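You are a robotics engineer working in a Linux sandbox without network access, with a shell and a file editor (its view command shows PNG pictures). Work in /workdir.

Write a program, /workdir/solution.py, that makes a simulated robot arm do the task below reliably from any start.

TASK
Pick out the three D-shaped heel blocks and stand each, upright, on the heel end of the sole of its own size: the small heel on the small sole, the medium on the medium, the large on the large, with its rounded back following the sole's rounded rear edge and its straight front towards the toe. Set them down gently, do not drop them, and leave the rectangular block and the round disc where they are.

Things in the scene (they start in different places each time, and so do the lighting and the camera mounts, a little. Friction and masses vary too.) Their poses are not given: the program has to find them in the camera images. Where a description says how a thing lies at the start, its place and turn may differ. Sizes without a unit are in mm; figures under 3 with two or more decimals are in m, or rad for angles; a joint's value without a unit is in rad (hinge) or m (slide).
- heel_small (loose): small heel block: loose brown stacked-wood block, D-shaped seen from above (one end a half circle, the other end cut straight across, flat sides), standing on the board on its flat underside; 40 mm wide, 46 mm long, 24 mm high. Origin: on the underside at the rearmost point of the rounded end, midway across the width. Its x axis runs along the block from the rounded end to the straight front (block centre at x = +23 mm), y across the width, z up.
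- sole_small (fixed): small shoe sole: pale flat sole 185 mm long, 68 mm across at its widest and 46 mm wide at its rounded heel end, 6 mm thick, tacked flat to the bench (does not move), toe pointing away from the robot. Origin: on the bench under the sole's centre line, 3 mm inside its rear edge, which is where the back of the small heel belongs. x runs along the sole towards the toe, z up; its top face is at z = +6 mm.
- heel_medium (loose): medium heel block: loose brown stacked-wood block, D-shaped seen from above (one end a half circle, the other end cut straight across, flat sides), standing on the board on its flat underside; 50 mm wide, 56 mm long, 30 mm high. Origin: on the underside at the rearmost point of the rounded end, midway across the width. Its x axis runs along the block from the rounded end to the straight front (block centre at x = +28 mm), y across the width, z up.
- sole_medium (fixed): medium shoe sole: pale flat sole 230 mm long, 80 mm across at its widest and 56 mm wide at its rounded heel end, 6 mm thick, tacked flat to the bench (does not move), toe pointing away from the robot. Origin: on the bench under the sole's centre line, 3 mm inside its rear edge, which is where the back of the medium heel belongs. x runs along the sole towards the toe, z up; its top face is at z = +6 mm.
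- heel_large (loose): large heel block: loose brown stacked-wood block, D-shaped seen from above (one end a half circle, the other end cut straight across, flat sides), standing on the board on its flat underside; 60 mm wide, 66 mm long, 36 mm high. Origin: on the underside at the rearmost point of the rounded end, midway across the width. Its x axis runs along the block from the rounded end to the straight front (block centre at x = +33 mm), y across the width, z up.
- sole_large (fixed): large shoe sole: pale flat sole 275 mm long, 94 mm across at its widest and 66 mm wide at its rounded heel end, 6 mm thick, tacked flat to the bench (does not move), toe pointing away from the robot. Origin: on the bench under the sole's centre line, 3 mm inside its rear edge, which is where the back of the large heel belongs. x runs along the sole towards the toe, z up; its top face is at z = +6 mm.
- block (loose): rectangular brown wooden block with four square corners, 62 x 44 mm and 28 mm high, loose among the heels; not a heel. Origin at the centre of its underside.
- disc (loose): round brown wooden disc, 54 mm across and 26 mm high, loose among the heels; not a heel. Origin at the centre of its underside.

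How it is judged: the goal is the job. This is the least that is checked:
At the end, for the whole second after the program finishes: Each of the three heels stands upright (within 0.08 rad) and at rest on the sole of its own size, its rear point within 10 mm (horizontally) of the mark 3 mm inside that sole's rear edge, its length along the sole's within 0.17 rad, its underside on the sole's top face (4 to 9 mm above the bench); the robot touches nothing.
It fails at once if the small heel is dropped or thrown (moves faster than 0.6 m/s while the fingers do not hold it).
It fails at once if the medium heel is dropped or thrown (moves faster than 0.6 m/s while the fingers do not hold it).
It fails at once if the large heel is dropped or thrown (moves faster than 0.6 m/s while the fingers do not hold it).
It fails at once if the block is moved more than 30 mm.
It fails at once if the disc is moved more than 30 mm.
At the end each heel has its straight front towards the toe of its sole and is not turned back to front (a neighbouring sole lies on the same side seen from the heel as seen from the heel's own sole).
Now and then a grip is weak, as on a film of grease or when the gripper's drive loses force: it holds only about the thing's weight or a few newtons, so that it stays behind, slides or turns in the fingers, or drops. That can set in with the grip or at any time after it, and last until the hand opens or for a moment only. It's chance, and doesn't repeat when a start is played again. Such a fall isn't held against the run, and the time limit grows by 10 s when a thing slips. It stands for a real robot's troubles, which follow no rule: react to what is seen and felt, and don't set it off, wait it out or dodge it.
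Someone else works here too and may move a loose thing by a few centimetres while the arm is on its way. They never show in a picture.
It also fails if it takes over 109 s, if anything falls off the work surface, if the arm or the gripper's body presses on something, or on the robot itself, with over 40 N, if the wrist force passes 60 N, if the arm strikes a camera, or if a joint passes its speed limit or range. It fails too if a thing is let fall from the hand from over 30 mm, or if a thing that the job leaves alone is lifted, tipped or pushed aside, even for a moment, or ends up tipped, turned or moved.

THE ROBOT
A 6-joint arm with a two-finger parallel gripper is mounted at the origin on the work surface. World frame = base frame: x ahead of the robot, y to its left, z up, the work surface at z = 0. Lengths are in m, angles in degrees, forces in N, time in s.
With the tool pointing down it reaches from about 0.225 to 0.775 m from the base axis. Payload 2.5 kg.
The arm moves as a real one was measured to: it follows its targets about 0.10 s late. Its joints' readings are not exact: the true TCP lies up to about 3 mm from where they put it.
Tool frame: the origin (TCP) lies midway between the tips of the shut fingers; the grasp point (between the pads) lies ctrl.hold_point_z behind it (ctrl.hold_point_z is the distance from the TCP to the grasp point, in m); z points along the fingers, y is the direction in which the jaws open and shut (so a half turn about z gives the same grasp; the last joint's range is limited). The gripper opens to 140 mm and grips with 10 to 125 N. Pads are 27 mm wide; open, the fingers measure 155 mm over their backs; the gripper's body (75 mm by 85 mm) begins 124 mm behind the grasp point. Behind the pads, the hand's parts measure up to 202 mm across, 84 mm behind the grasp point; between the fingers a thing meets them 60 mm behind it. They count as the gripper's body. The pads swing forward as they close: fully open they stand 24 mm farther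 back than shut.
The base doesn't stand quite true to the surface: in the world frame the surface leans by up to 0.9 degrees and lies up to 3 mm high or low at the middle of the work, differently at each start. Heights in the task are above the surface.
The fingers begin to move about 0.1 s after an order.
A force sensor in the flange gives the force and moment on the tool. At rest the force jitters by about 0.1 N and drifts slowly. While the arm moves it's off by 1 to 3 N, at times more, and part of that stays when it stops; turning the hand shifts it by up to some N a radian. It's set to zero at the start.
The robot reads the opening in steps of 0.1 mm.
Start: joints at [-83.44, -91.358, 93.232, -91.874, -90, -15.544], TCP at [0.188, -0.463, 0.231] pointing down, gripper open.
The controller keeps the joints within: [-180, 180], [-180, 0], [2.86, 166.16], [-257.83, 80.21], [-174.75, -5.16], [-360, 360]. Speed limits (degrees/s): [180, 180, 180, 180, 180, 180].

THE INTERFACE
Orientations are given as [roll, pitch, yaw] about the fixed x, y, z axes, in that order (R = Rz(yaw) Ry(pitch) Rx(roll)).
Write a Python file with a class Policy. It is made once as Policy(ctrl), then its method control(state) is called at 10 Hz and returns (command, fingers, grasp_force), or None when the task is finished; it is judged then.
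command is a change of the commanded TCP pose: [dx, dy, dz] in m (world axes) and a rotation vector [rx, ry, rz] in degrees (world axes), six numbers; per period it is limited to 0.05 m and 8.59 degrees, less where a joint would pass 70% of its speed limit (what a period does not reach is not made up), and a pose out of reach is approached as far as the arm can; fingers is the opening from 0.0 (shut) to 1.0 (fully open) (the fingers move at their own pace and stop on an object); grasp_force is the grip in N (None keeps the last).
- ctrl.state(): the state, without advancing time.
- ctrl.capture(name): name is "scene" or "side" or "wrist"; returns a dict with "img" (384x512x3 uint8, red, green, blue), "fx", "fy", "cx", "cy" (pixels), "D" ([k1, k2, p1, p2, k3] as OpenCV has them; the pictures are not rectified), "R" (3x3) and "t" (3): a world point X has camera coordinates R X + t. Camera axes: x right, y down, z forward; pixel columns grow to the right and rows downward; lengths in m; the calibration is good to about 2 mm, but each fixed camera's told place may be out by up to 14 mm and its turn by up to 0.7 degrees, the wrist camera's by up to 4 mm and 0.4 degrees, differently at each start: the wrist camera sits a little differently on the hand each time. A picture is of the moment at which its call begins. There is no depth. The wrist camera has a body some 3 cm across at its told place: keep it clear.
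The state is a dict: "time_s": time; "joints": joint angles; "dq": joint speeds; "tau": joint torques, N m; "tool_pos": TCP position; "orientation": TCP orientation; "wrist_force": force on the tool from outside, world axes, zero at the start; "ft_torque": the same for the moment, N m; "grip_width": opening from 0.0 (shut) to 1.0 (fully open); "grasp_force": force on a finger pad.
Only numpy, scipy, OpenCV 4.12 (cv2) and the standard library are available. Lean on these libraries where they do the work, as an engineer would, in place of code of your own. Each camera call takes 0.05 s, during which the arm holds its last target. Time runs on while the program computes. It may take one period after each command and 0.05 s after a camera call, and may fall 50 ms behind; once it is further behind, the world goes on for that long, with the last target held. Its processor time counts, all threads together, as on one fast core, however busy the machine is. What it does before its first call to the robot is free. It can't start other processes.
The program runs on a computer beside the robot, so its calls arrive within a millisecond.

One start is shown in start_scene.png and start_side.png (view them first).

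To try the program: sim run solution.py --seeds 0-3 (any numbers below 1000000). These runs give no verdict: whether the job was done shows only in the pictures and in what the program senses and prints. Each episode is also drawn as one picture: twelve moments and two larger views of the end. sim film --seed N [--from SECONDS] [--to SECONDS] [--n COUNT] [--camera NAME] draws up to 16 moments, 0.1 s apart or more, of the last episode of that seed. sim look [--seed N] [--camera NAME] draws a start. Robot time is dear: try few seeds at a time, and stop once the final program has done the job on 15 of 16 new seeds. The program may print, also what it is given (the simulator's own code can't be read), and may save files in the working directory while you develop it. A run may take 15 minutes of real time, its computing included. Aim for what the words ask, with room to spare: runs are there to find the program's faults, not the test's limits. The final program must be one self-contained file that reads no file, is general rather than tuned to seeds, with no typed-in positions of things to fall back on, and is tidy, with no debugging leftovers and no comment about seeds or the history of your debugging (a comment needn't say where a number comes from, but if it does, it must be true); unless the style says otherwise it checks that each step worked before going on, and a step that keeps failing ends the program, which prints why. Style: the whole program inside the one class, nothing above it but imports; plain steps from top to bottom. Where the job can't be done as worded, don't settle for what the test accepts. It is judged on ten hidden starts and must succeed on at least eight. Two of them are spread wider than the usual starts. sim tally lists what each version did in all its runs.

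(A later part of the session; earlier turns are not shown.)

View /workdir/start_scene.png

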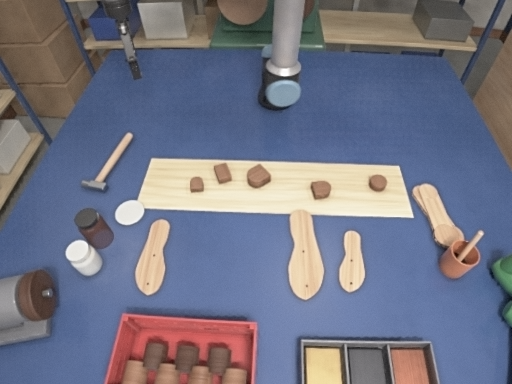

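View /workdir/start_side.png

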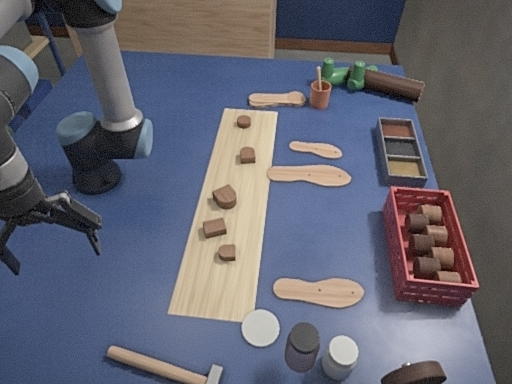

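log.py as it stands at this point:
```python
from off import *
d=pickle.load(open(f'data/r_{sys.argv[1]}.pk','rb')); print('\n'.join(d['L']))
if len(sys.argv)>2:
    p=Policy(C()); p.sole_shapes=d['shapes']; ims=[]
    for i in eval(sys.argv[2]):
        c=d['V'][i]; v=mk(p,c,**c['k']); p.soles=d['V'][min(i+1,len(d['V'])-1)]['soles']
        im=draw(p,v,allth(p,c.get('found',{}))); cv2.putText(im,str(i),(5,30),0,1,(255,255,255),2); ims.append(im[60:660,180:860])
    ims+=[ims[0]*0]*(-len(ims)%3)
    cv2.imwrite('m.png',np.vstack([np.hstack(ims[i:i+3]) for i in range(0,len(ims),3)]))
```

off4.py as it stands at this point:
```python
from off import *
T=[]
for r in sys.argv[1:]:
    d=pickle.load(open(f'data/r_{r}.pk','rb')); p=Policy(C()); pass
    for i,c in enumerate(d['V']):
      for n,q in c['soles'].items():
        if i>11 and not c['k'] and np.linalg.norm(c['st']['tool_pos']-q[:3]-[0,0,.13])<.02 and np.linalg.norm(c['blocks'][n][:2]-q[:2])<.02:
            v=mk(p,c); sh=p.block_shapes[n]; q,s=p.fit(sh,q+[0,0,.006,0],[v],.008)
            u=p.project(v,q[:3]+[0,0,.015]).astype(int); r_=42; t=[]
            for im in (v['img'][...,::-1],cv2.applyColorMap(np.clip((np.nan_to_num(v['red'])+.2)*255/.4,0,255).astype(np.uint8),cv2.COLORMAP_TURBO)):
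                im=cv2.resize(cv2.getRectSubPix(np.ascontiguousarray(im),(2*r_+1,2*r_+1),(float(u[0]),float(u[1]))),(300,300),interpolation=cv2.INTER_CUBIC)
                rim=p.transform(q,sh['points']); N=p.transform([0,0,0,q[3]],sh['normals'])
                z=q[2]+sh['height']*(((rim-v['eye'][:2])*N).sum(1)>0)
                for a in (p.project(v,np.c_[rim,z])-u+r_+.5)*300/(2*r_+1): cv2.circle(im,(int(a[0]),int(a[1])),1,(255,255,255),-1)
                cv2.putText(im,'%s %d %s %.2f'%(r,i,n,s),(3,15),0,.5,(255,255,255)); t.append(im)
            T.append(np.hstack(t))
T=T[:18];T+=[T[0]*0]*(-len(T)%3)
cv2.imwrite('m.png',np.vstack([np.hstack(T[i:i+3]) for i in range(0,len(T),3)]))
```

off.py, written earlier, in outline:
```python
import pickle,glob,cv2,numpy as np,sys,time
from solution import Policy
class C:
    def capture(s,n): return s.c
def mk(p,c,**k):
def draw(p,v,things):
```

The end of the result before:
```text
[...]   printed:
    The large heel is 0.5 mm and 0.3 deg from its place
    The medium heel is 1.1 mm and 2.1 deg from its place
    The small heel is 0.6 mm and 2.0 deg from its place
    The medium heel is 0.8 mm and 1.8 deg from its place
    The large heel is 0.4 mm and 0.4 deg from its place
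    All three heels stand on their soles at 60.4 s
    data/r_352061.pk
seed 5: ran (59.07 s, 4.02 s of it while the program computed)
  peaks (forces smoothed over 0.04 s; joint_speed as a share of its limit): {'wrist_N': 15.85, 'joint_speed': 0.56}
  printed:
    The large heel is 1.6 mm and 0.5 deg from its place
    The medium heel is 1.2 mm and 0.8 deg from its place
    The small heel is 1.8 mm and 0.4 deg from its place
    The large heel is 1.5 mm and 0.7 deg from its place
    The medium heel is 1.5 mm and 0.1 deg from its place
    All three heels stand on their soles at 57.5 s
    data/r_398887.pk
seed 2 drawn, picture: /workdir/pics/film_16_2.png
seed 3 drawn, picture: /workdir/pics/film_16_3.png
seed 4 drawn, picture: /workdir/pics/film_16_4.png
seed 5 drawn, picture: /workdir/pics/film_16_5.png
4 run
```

```bash
cd /workdir; for r in 402959 414262 352061 398887; do echo $r; python3 log.py $r | grep -E "lower|inhand|plane" | cut -c1-110; done; python3 off4.py 402959 414262 352061 398887
```

View /workdir/m.png

View /workdir/pics/film_16_2.png

```text
402959
  3.9 plane [ 3.2 16.4 -1.7] {'medium': array([606.2, 112.7,   2.1, -11.3]), 'small': array([635.8, 213.6,   3
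  9.2 plane [ 8.8 10.4 -4.6] {'medium': array([606.2, 112.7,   1.9, -11.3]), 'small': array([635.8, 213.6,   3
 19.5 lower False z-goal 0.0
 19.9 v13 inhand medium [-3. -0. -6.  0.] [-2.9 -0.  -6.   0. ] w 48.9 score 0.68 True
 22.9 v14 inhand medium [-2.9 -0.  -6.   0. ] [-2.4 -0.3 -6.   0. ] w 48.9 score 0.52 True
 25.6 lower True z-goal 8.9
 33.4 lower False z-goal 0.0
 33.8 v18 inhand small [-3. -0. -6.  0.] [-2.8 -0.7 -6.   0. ] w 38.9 score 0.73 True
 37.5 v19 inhand small [-2.8 -0.7 -6.   0. ] [-3.2 -0.2 -6.   0. ] w 38.9 score 0.68 True
 40.3 lower True z-goal 8.2
 45.4 lower False z-goal 0.0
 45.8 v22 inhand small [-3.  0. -6.  0.] [-3.2 -0.7 -6.   0. ] w 38.6 score 0.83 True
 47.2 v23 inhand small [-3.2 -0.7 -6.   0. ] [-3.6 -0.5 -6.   0. ] w 38.6 score 0.73 True
 49.9 lower True z-goal 9.2
 57.1 lower False z-goal 0.0
 57.5 v27 inhand large [-3.  0. -6. -0.] [-2.4 -1.5 -6.  -0. ] w 59.0 score 0.80 True
 59.9 v28 inhand large [-2.4 -1.5 -6.  -0. ] [-3.5  0.9 -6.  -0. ] w 59.0 score 0.49 False
 65.0 lower True z-goal 9.2
414262
  3.9 plane [-2.5 10.   3.3] {'small': array([591.2, -88.6,   0.9,   0.6]), 'medium': array([ 654.3, -276.6,  
  9.2 plane [ 8.5 11.  -3.4] {'small': array([591.2, -88.6,   0.7,   0.6]), 'medium': array([ 654.3, -276.6,  
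 20.4 lower False z-goal 0.0
 20.8 v13 inhand medium [-3. -0. -6. -0.] [-2.9  0.3 -6.  -0. ] w 48.9 score 0.78 True
 24.9 v14 inhand medium [-2.9  0.3 -6.  -0. ] [-2.2  0.9 -6.  -0. ] w 48.9 score 0.77 True
 27.3 lower True z-goal 12.0
 34.7 lower False z-goal 0.0
 35.1 v18 inhand large [-3.  0. -6.  0.] [-2.9 -0.2 -6.   0. ] w 59.0 score 0.68 True
 38.0 v19 inhand large [-2.9 -0.2 -6.   0. ] [-2.3 -0.2 -6.   0. ] w 59.0 score 0.63 True
 40.7 lower True z-goal 7.9
 47.2 lower False z-goal 0.0
 47.6 v23 inhand small [-3. -0. -6.  0.] [-2.9  0.2 -6.   0. ] w 38.5 score 0.77 True
 50.5 v24 inhand small [-2.9  0.2 -6.   0. ] [-1.   0.3 -6.   0. ] w 38.5 score 0.64 True
 52.9 lower True z-goal 12.8
352061
  3.9 plane [-1.   7.  -0.4] {'small': array([605.6, 298.5,   1. , -10.8]), 'large': array([ 626.9, -173.2,   
  9.2 plane [-5.1 -0.4  3.2] {'small': array([605.6, 298.5,   0.1, -10.8]), 'large': array([ 626.9, -173.2,   
 20.4 lower False z-goal 0.0
 20.8 v13 inhand large [-3. -0. -6.  0.] [-2.4  0.2 -6.   0. ] w 59.1 score 0.71 True
 24.6 v14 inhand large [-2.4  0.2 -6.   0. ] [-1.8  0.8 -6.   0. ] w 59.1 score 0.48 True
 27.2 lower True z-goal 9.5
 33.9 lower False z-goal 0.0
 34.3 v18 inhand medium [-3. -0. -6.  0.] [-2.9  0.9 -6.   0. ] w 49.0 score 0.62 True
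 36.3 v19 inhand medium [-2.9  0.9 -6.   0. ] [-1.1  1.1 -6.   0. ] w 49.0 score 0.52 True
 39.0 lower True z-goal 9.5
 46.9 lower False z-goal 0.0
 47.3 v23 inhand small [-3. -0. -6.  0.] [-2.6  0.1 -6.   0. ] w 38.8 score 0.73 True
 51.3 v24 inhand small [-2.6  0.1 -6.   0. ] [-0.9  1.8 -6.   0. ] w 38.8 score 0.46 False
 56.4 lower True z-goal 8.9
398887
  3.9 plane [ 5.7 15.4 -3.4] {'medium': array([640.2, 165.1,   2.8, -11.4]), 'large': array([666.9,  28.1,   0
  9.2 plane [ 5.5 12.3 -2.9] {'medium': array([640.2, 165.1,   2.6, -11.4]), 'large': array([666.9,  28.1,   1
 20.2 lower False z-goal 0.0
 20.6 v13 inhand large [-3. -0. -6.  0.] [-2.5 -0.8 -6.   0. ] w 59.0 score 0.70 True
 23.7 v14 inhand large [-2.5 -0.8 -6.   0. ] [-2.5 -0.8 -6.   0. ] w 59.0 score 0.73 True
 26.5 lower True z-goal 8.4
 33.0 lower False z-goal 0.0
 33.4 v18 inhand medium [-3. -0. -6.  0.] [-3.3 -0.3 -6.   0. ] w 48.9 score 0.63 True
 35.8 v19 inhand medium [-3.3 -0.3 -6.   0. ] [-4.1 -0.5 -6.   0. ] w 48.9 score 0.65 True
 38.4 lower True z-goal 8.8
 46.7 lower False z-goal 0.0
 47.1 v23 inhand small [-3.  0. -6.  0.] [-2.6 -0.4 -6.   0. ] w 38.8 score 0.69 True
 50.9 v24 inhand small [-2.6 -0.4 -6.   0. ] [-2.7 -1.1 -6.   0. ] w 38.8 score 0.86 True
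 53.6 lower True z-goal 9.1
```

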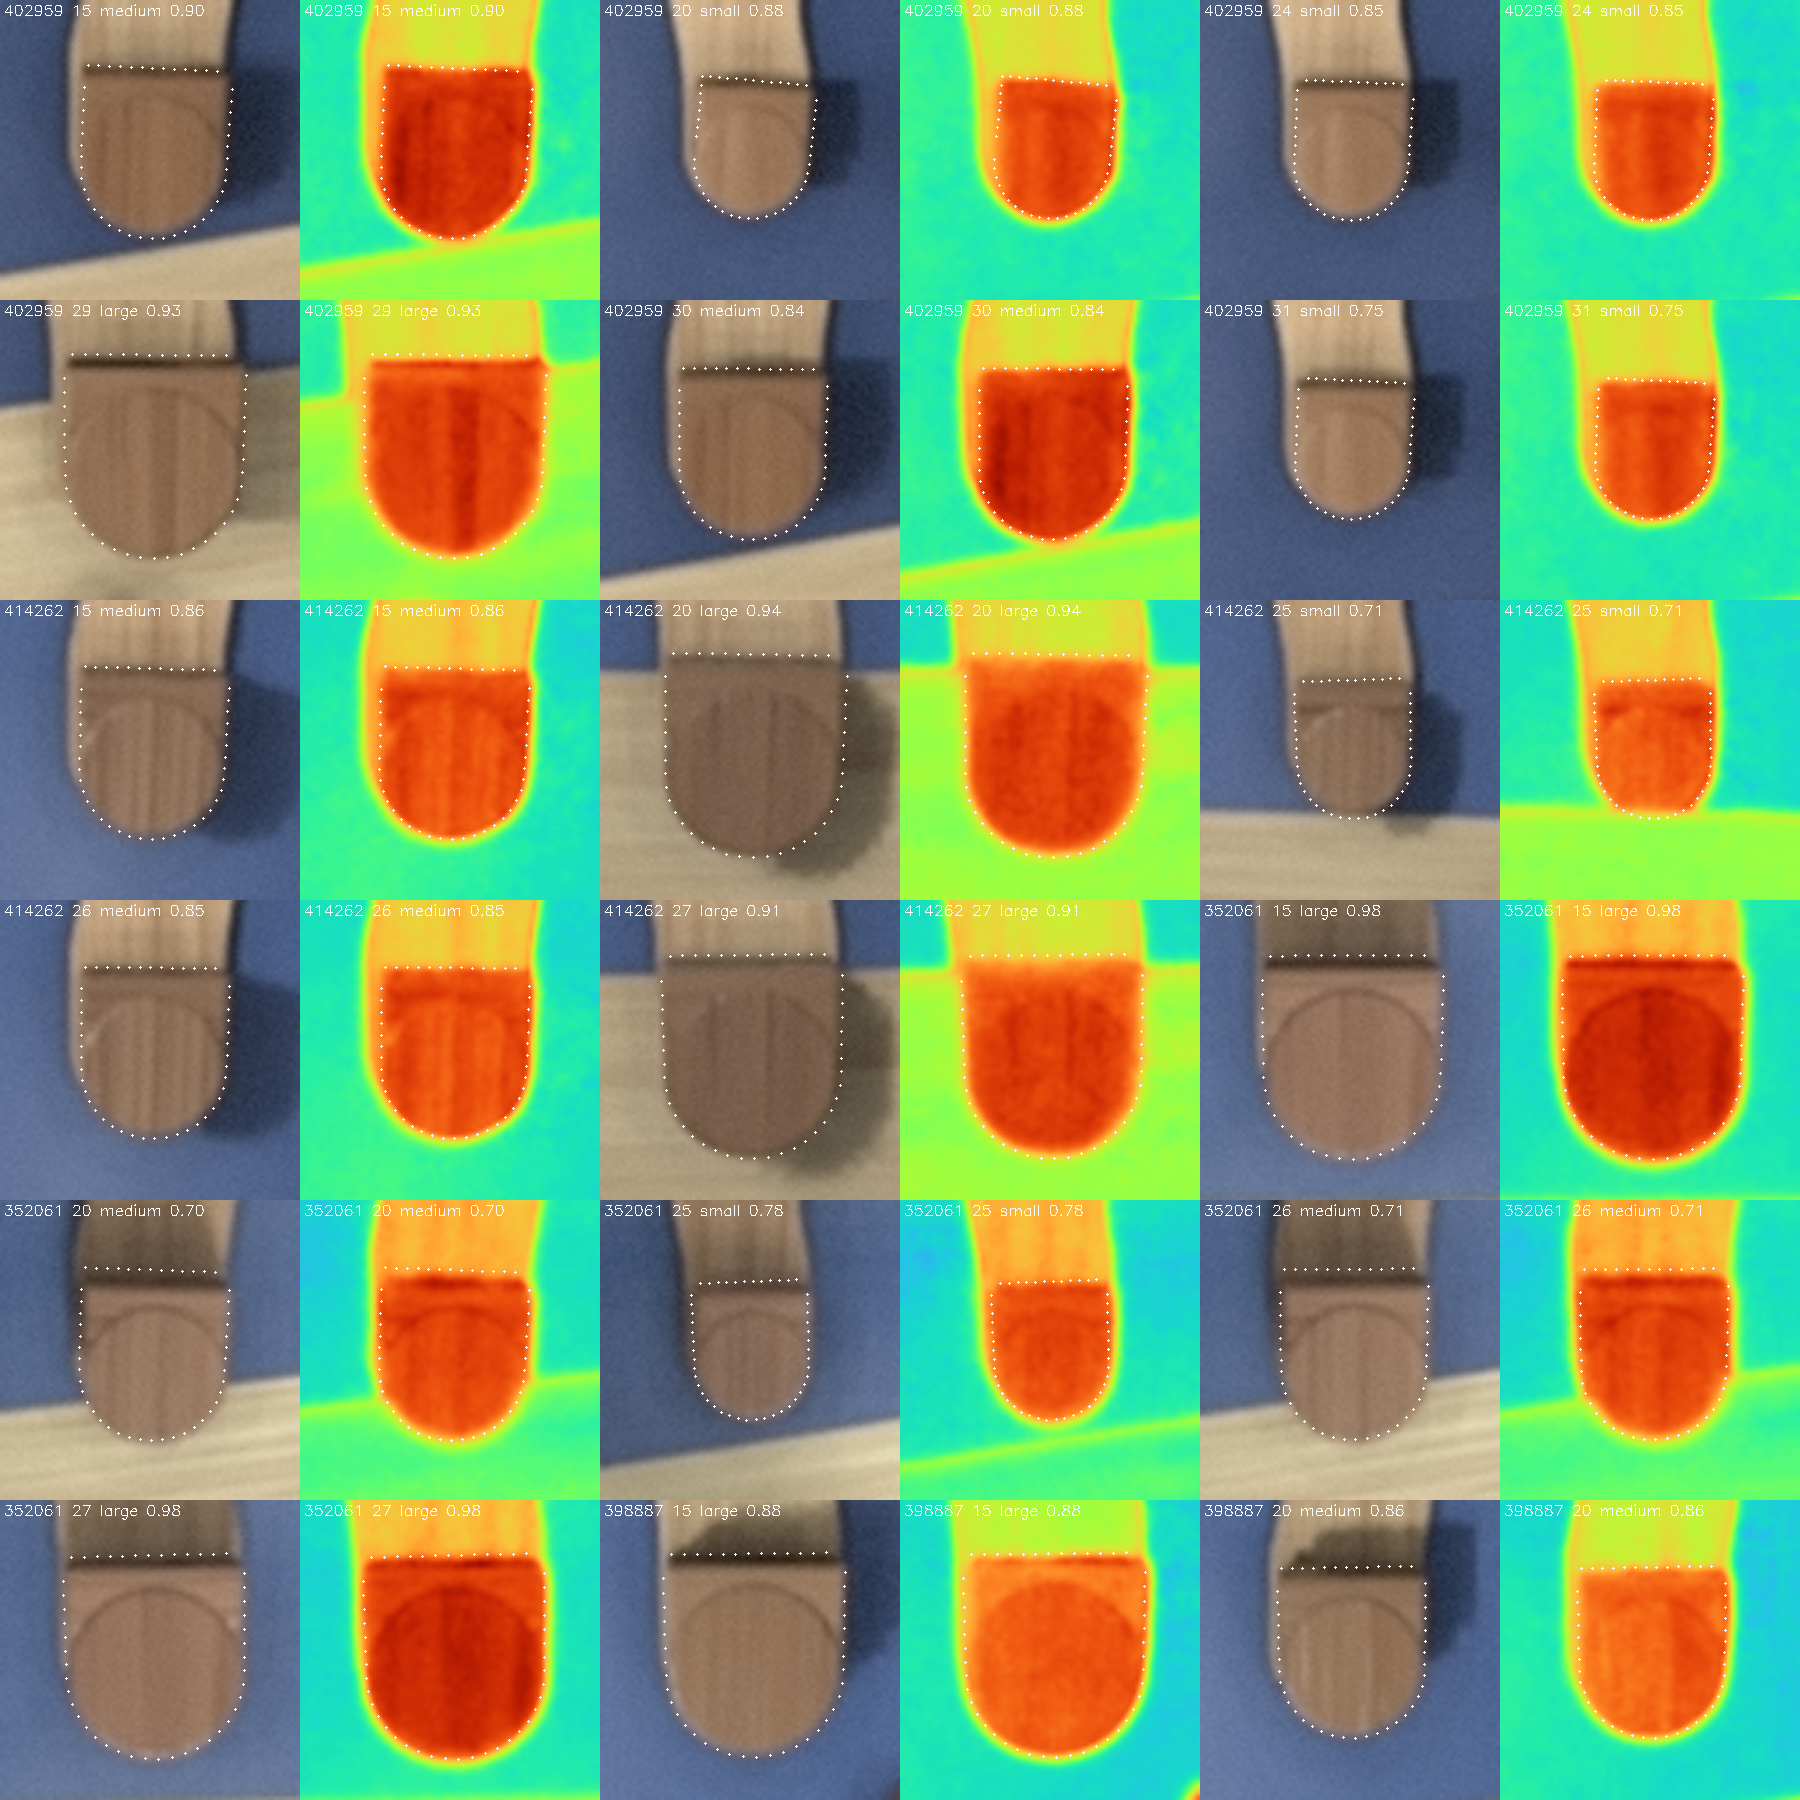

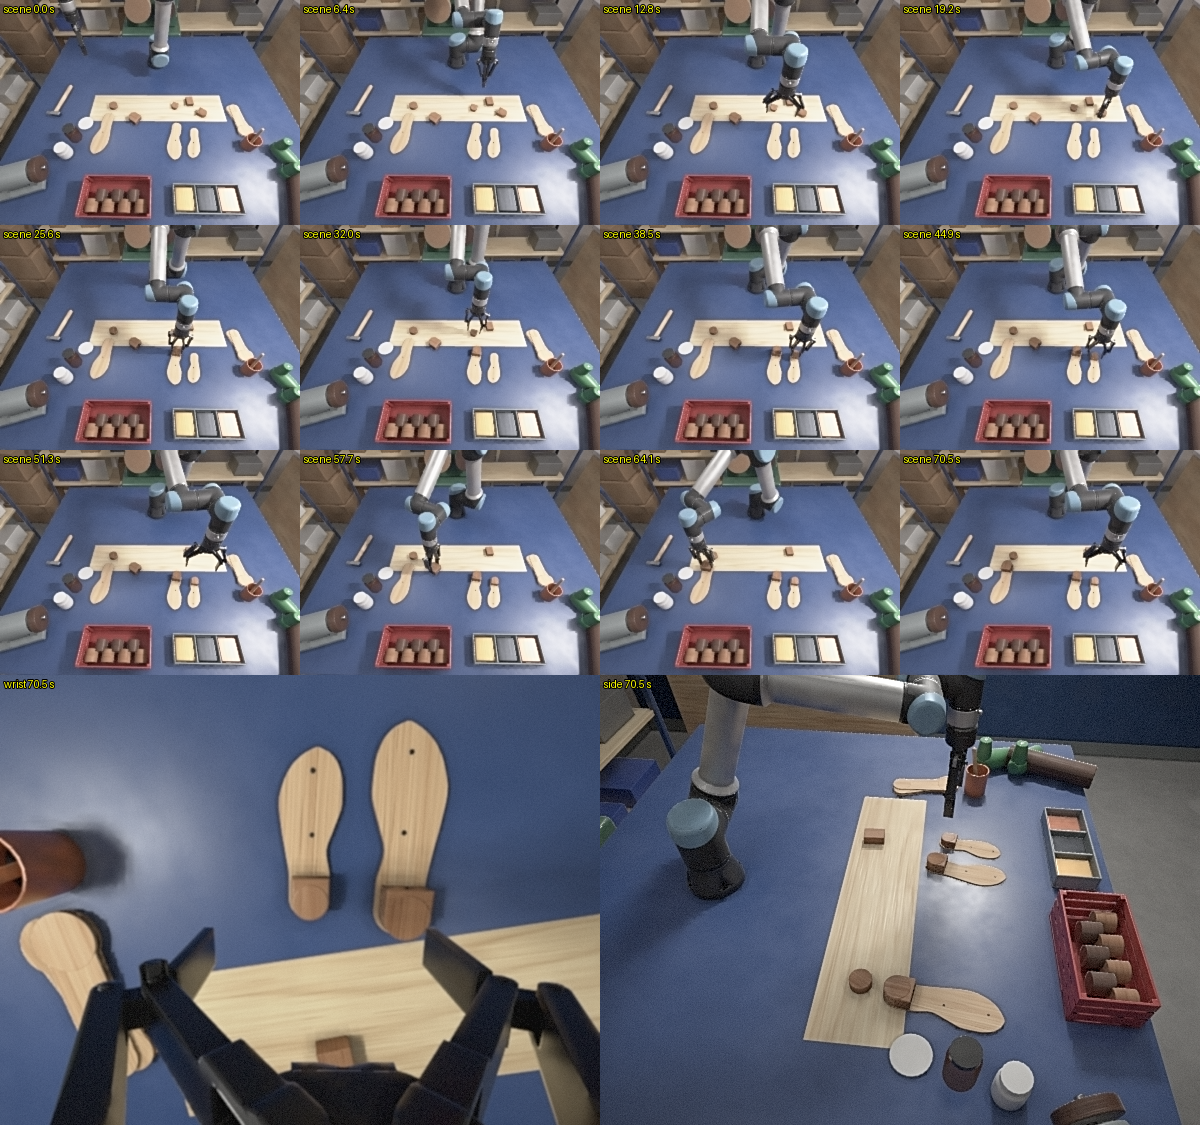

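```bash
cd /workdir; python3 - <<'E'
from off import *
ims=[]
for r,idx in (('402959',(13,14,17,18,19,22,23,28)),('414262',(13,14,23,24)),('352061',(18,19,23,24))):
  d=pickle.load(open(f'data/r_{r}.pk','rb')); p=Policy(C())
  for i in idx:
    c=d['V'][i]; v=mk(p,c,**c['k']); n=[k for k in c['found'] if len(c['found'])==1 or k=='small'][0]; q,s=p.fit(p.block_shapes[n],c['found'][n],[v],.008)
    print(r,i,n,'yaw in hand %.1f'%np.degrees(p.wrap(q[3]-np.radians(c['st']['orientation'][2]))),s,c['st']['grasp_force'])
    ims.append(cv2.resize(draw(p,v,[(n,p.block_shapes[n],q)])[310:570,400:660],(390,390)))
cv2.imwrite('m.png',np.vstack([np.hstack(ims[i:i+4]) for i in range(0,16,4)]))
E
```

View /workdir/m.png

```text
402959 13 medium yaw in hand 0.7 0.6796751328694454 25.868698954582214
402959 14 medium yaw in hand 0.5 0.5184617696935464 25.66974227352148
402959 17 small yaw in hand 1.4 0.8937537497684894 0.0
402959 18 small yaw in hand -2.1 0.7278533043050084 24.97335836291313
402959 19 small yaw in hand -1.9 0.6816069352965634 24.694706350564957
402959 22 small yaw in hand -0.5 0.8295243637828059 25.50952535122633
402959 23 small yaw in hand 2.0 0.7277159906224367 25.323301032185555
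402959 28 large yaw in hand -0.7 0.4889018801440062 26.25254586338997
414262 13 medium yaw in hand 0.4 0.775814736390979 25.59439927339554
414262 14 medium yaw in hand -1.6 0.7673754775606105 25.25579810142517
414262 23 small yaw in hand -0.3 0.7654203160527865 25.6031559035182
414262 24 small yaw in hand 1.3 0.6416421531612735 25.319471955299377
352061 18 medium yaw in hand 0.2 0.6217687839061414 25.491829812526703
352061 19 medium yaw in hand -1.6 0.5233550184628687 25.27208223938942
352061 23 small yaw in hand -0.7 0.7315857177228606 25.525285340845585
352061 24 small yaw in hand -1.5 0.4589799953511216 25.317835919559002
```

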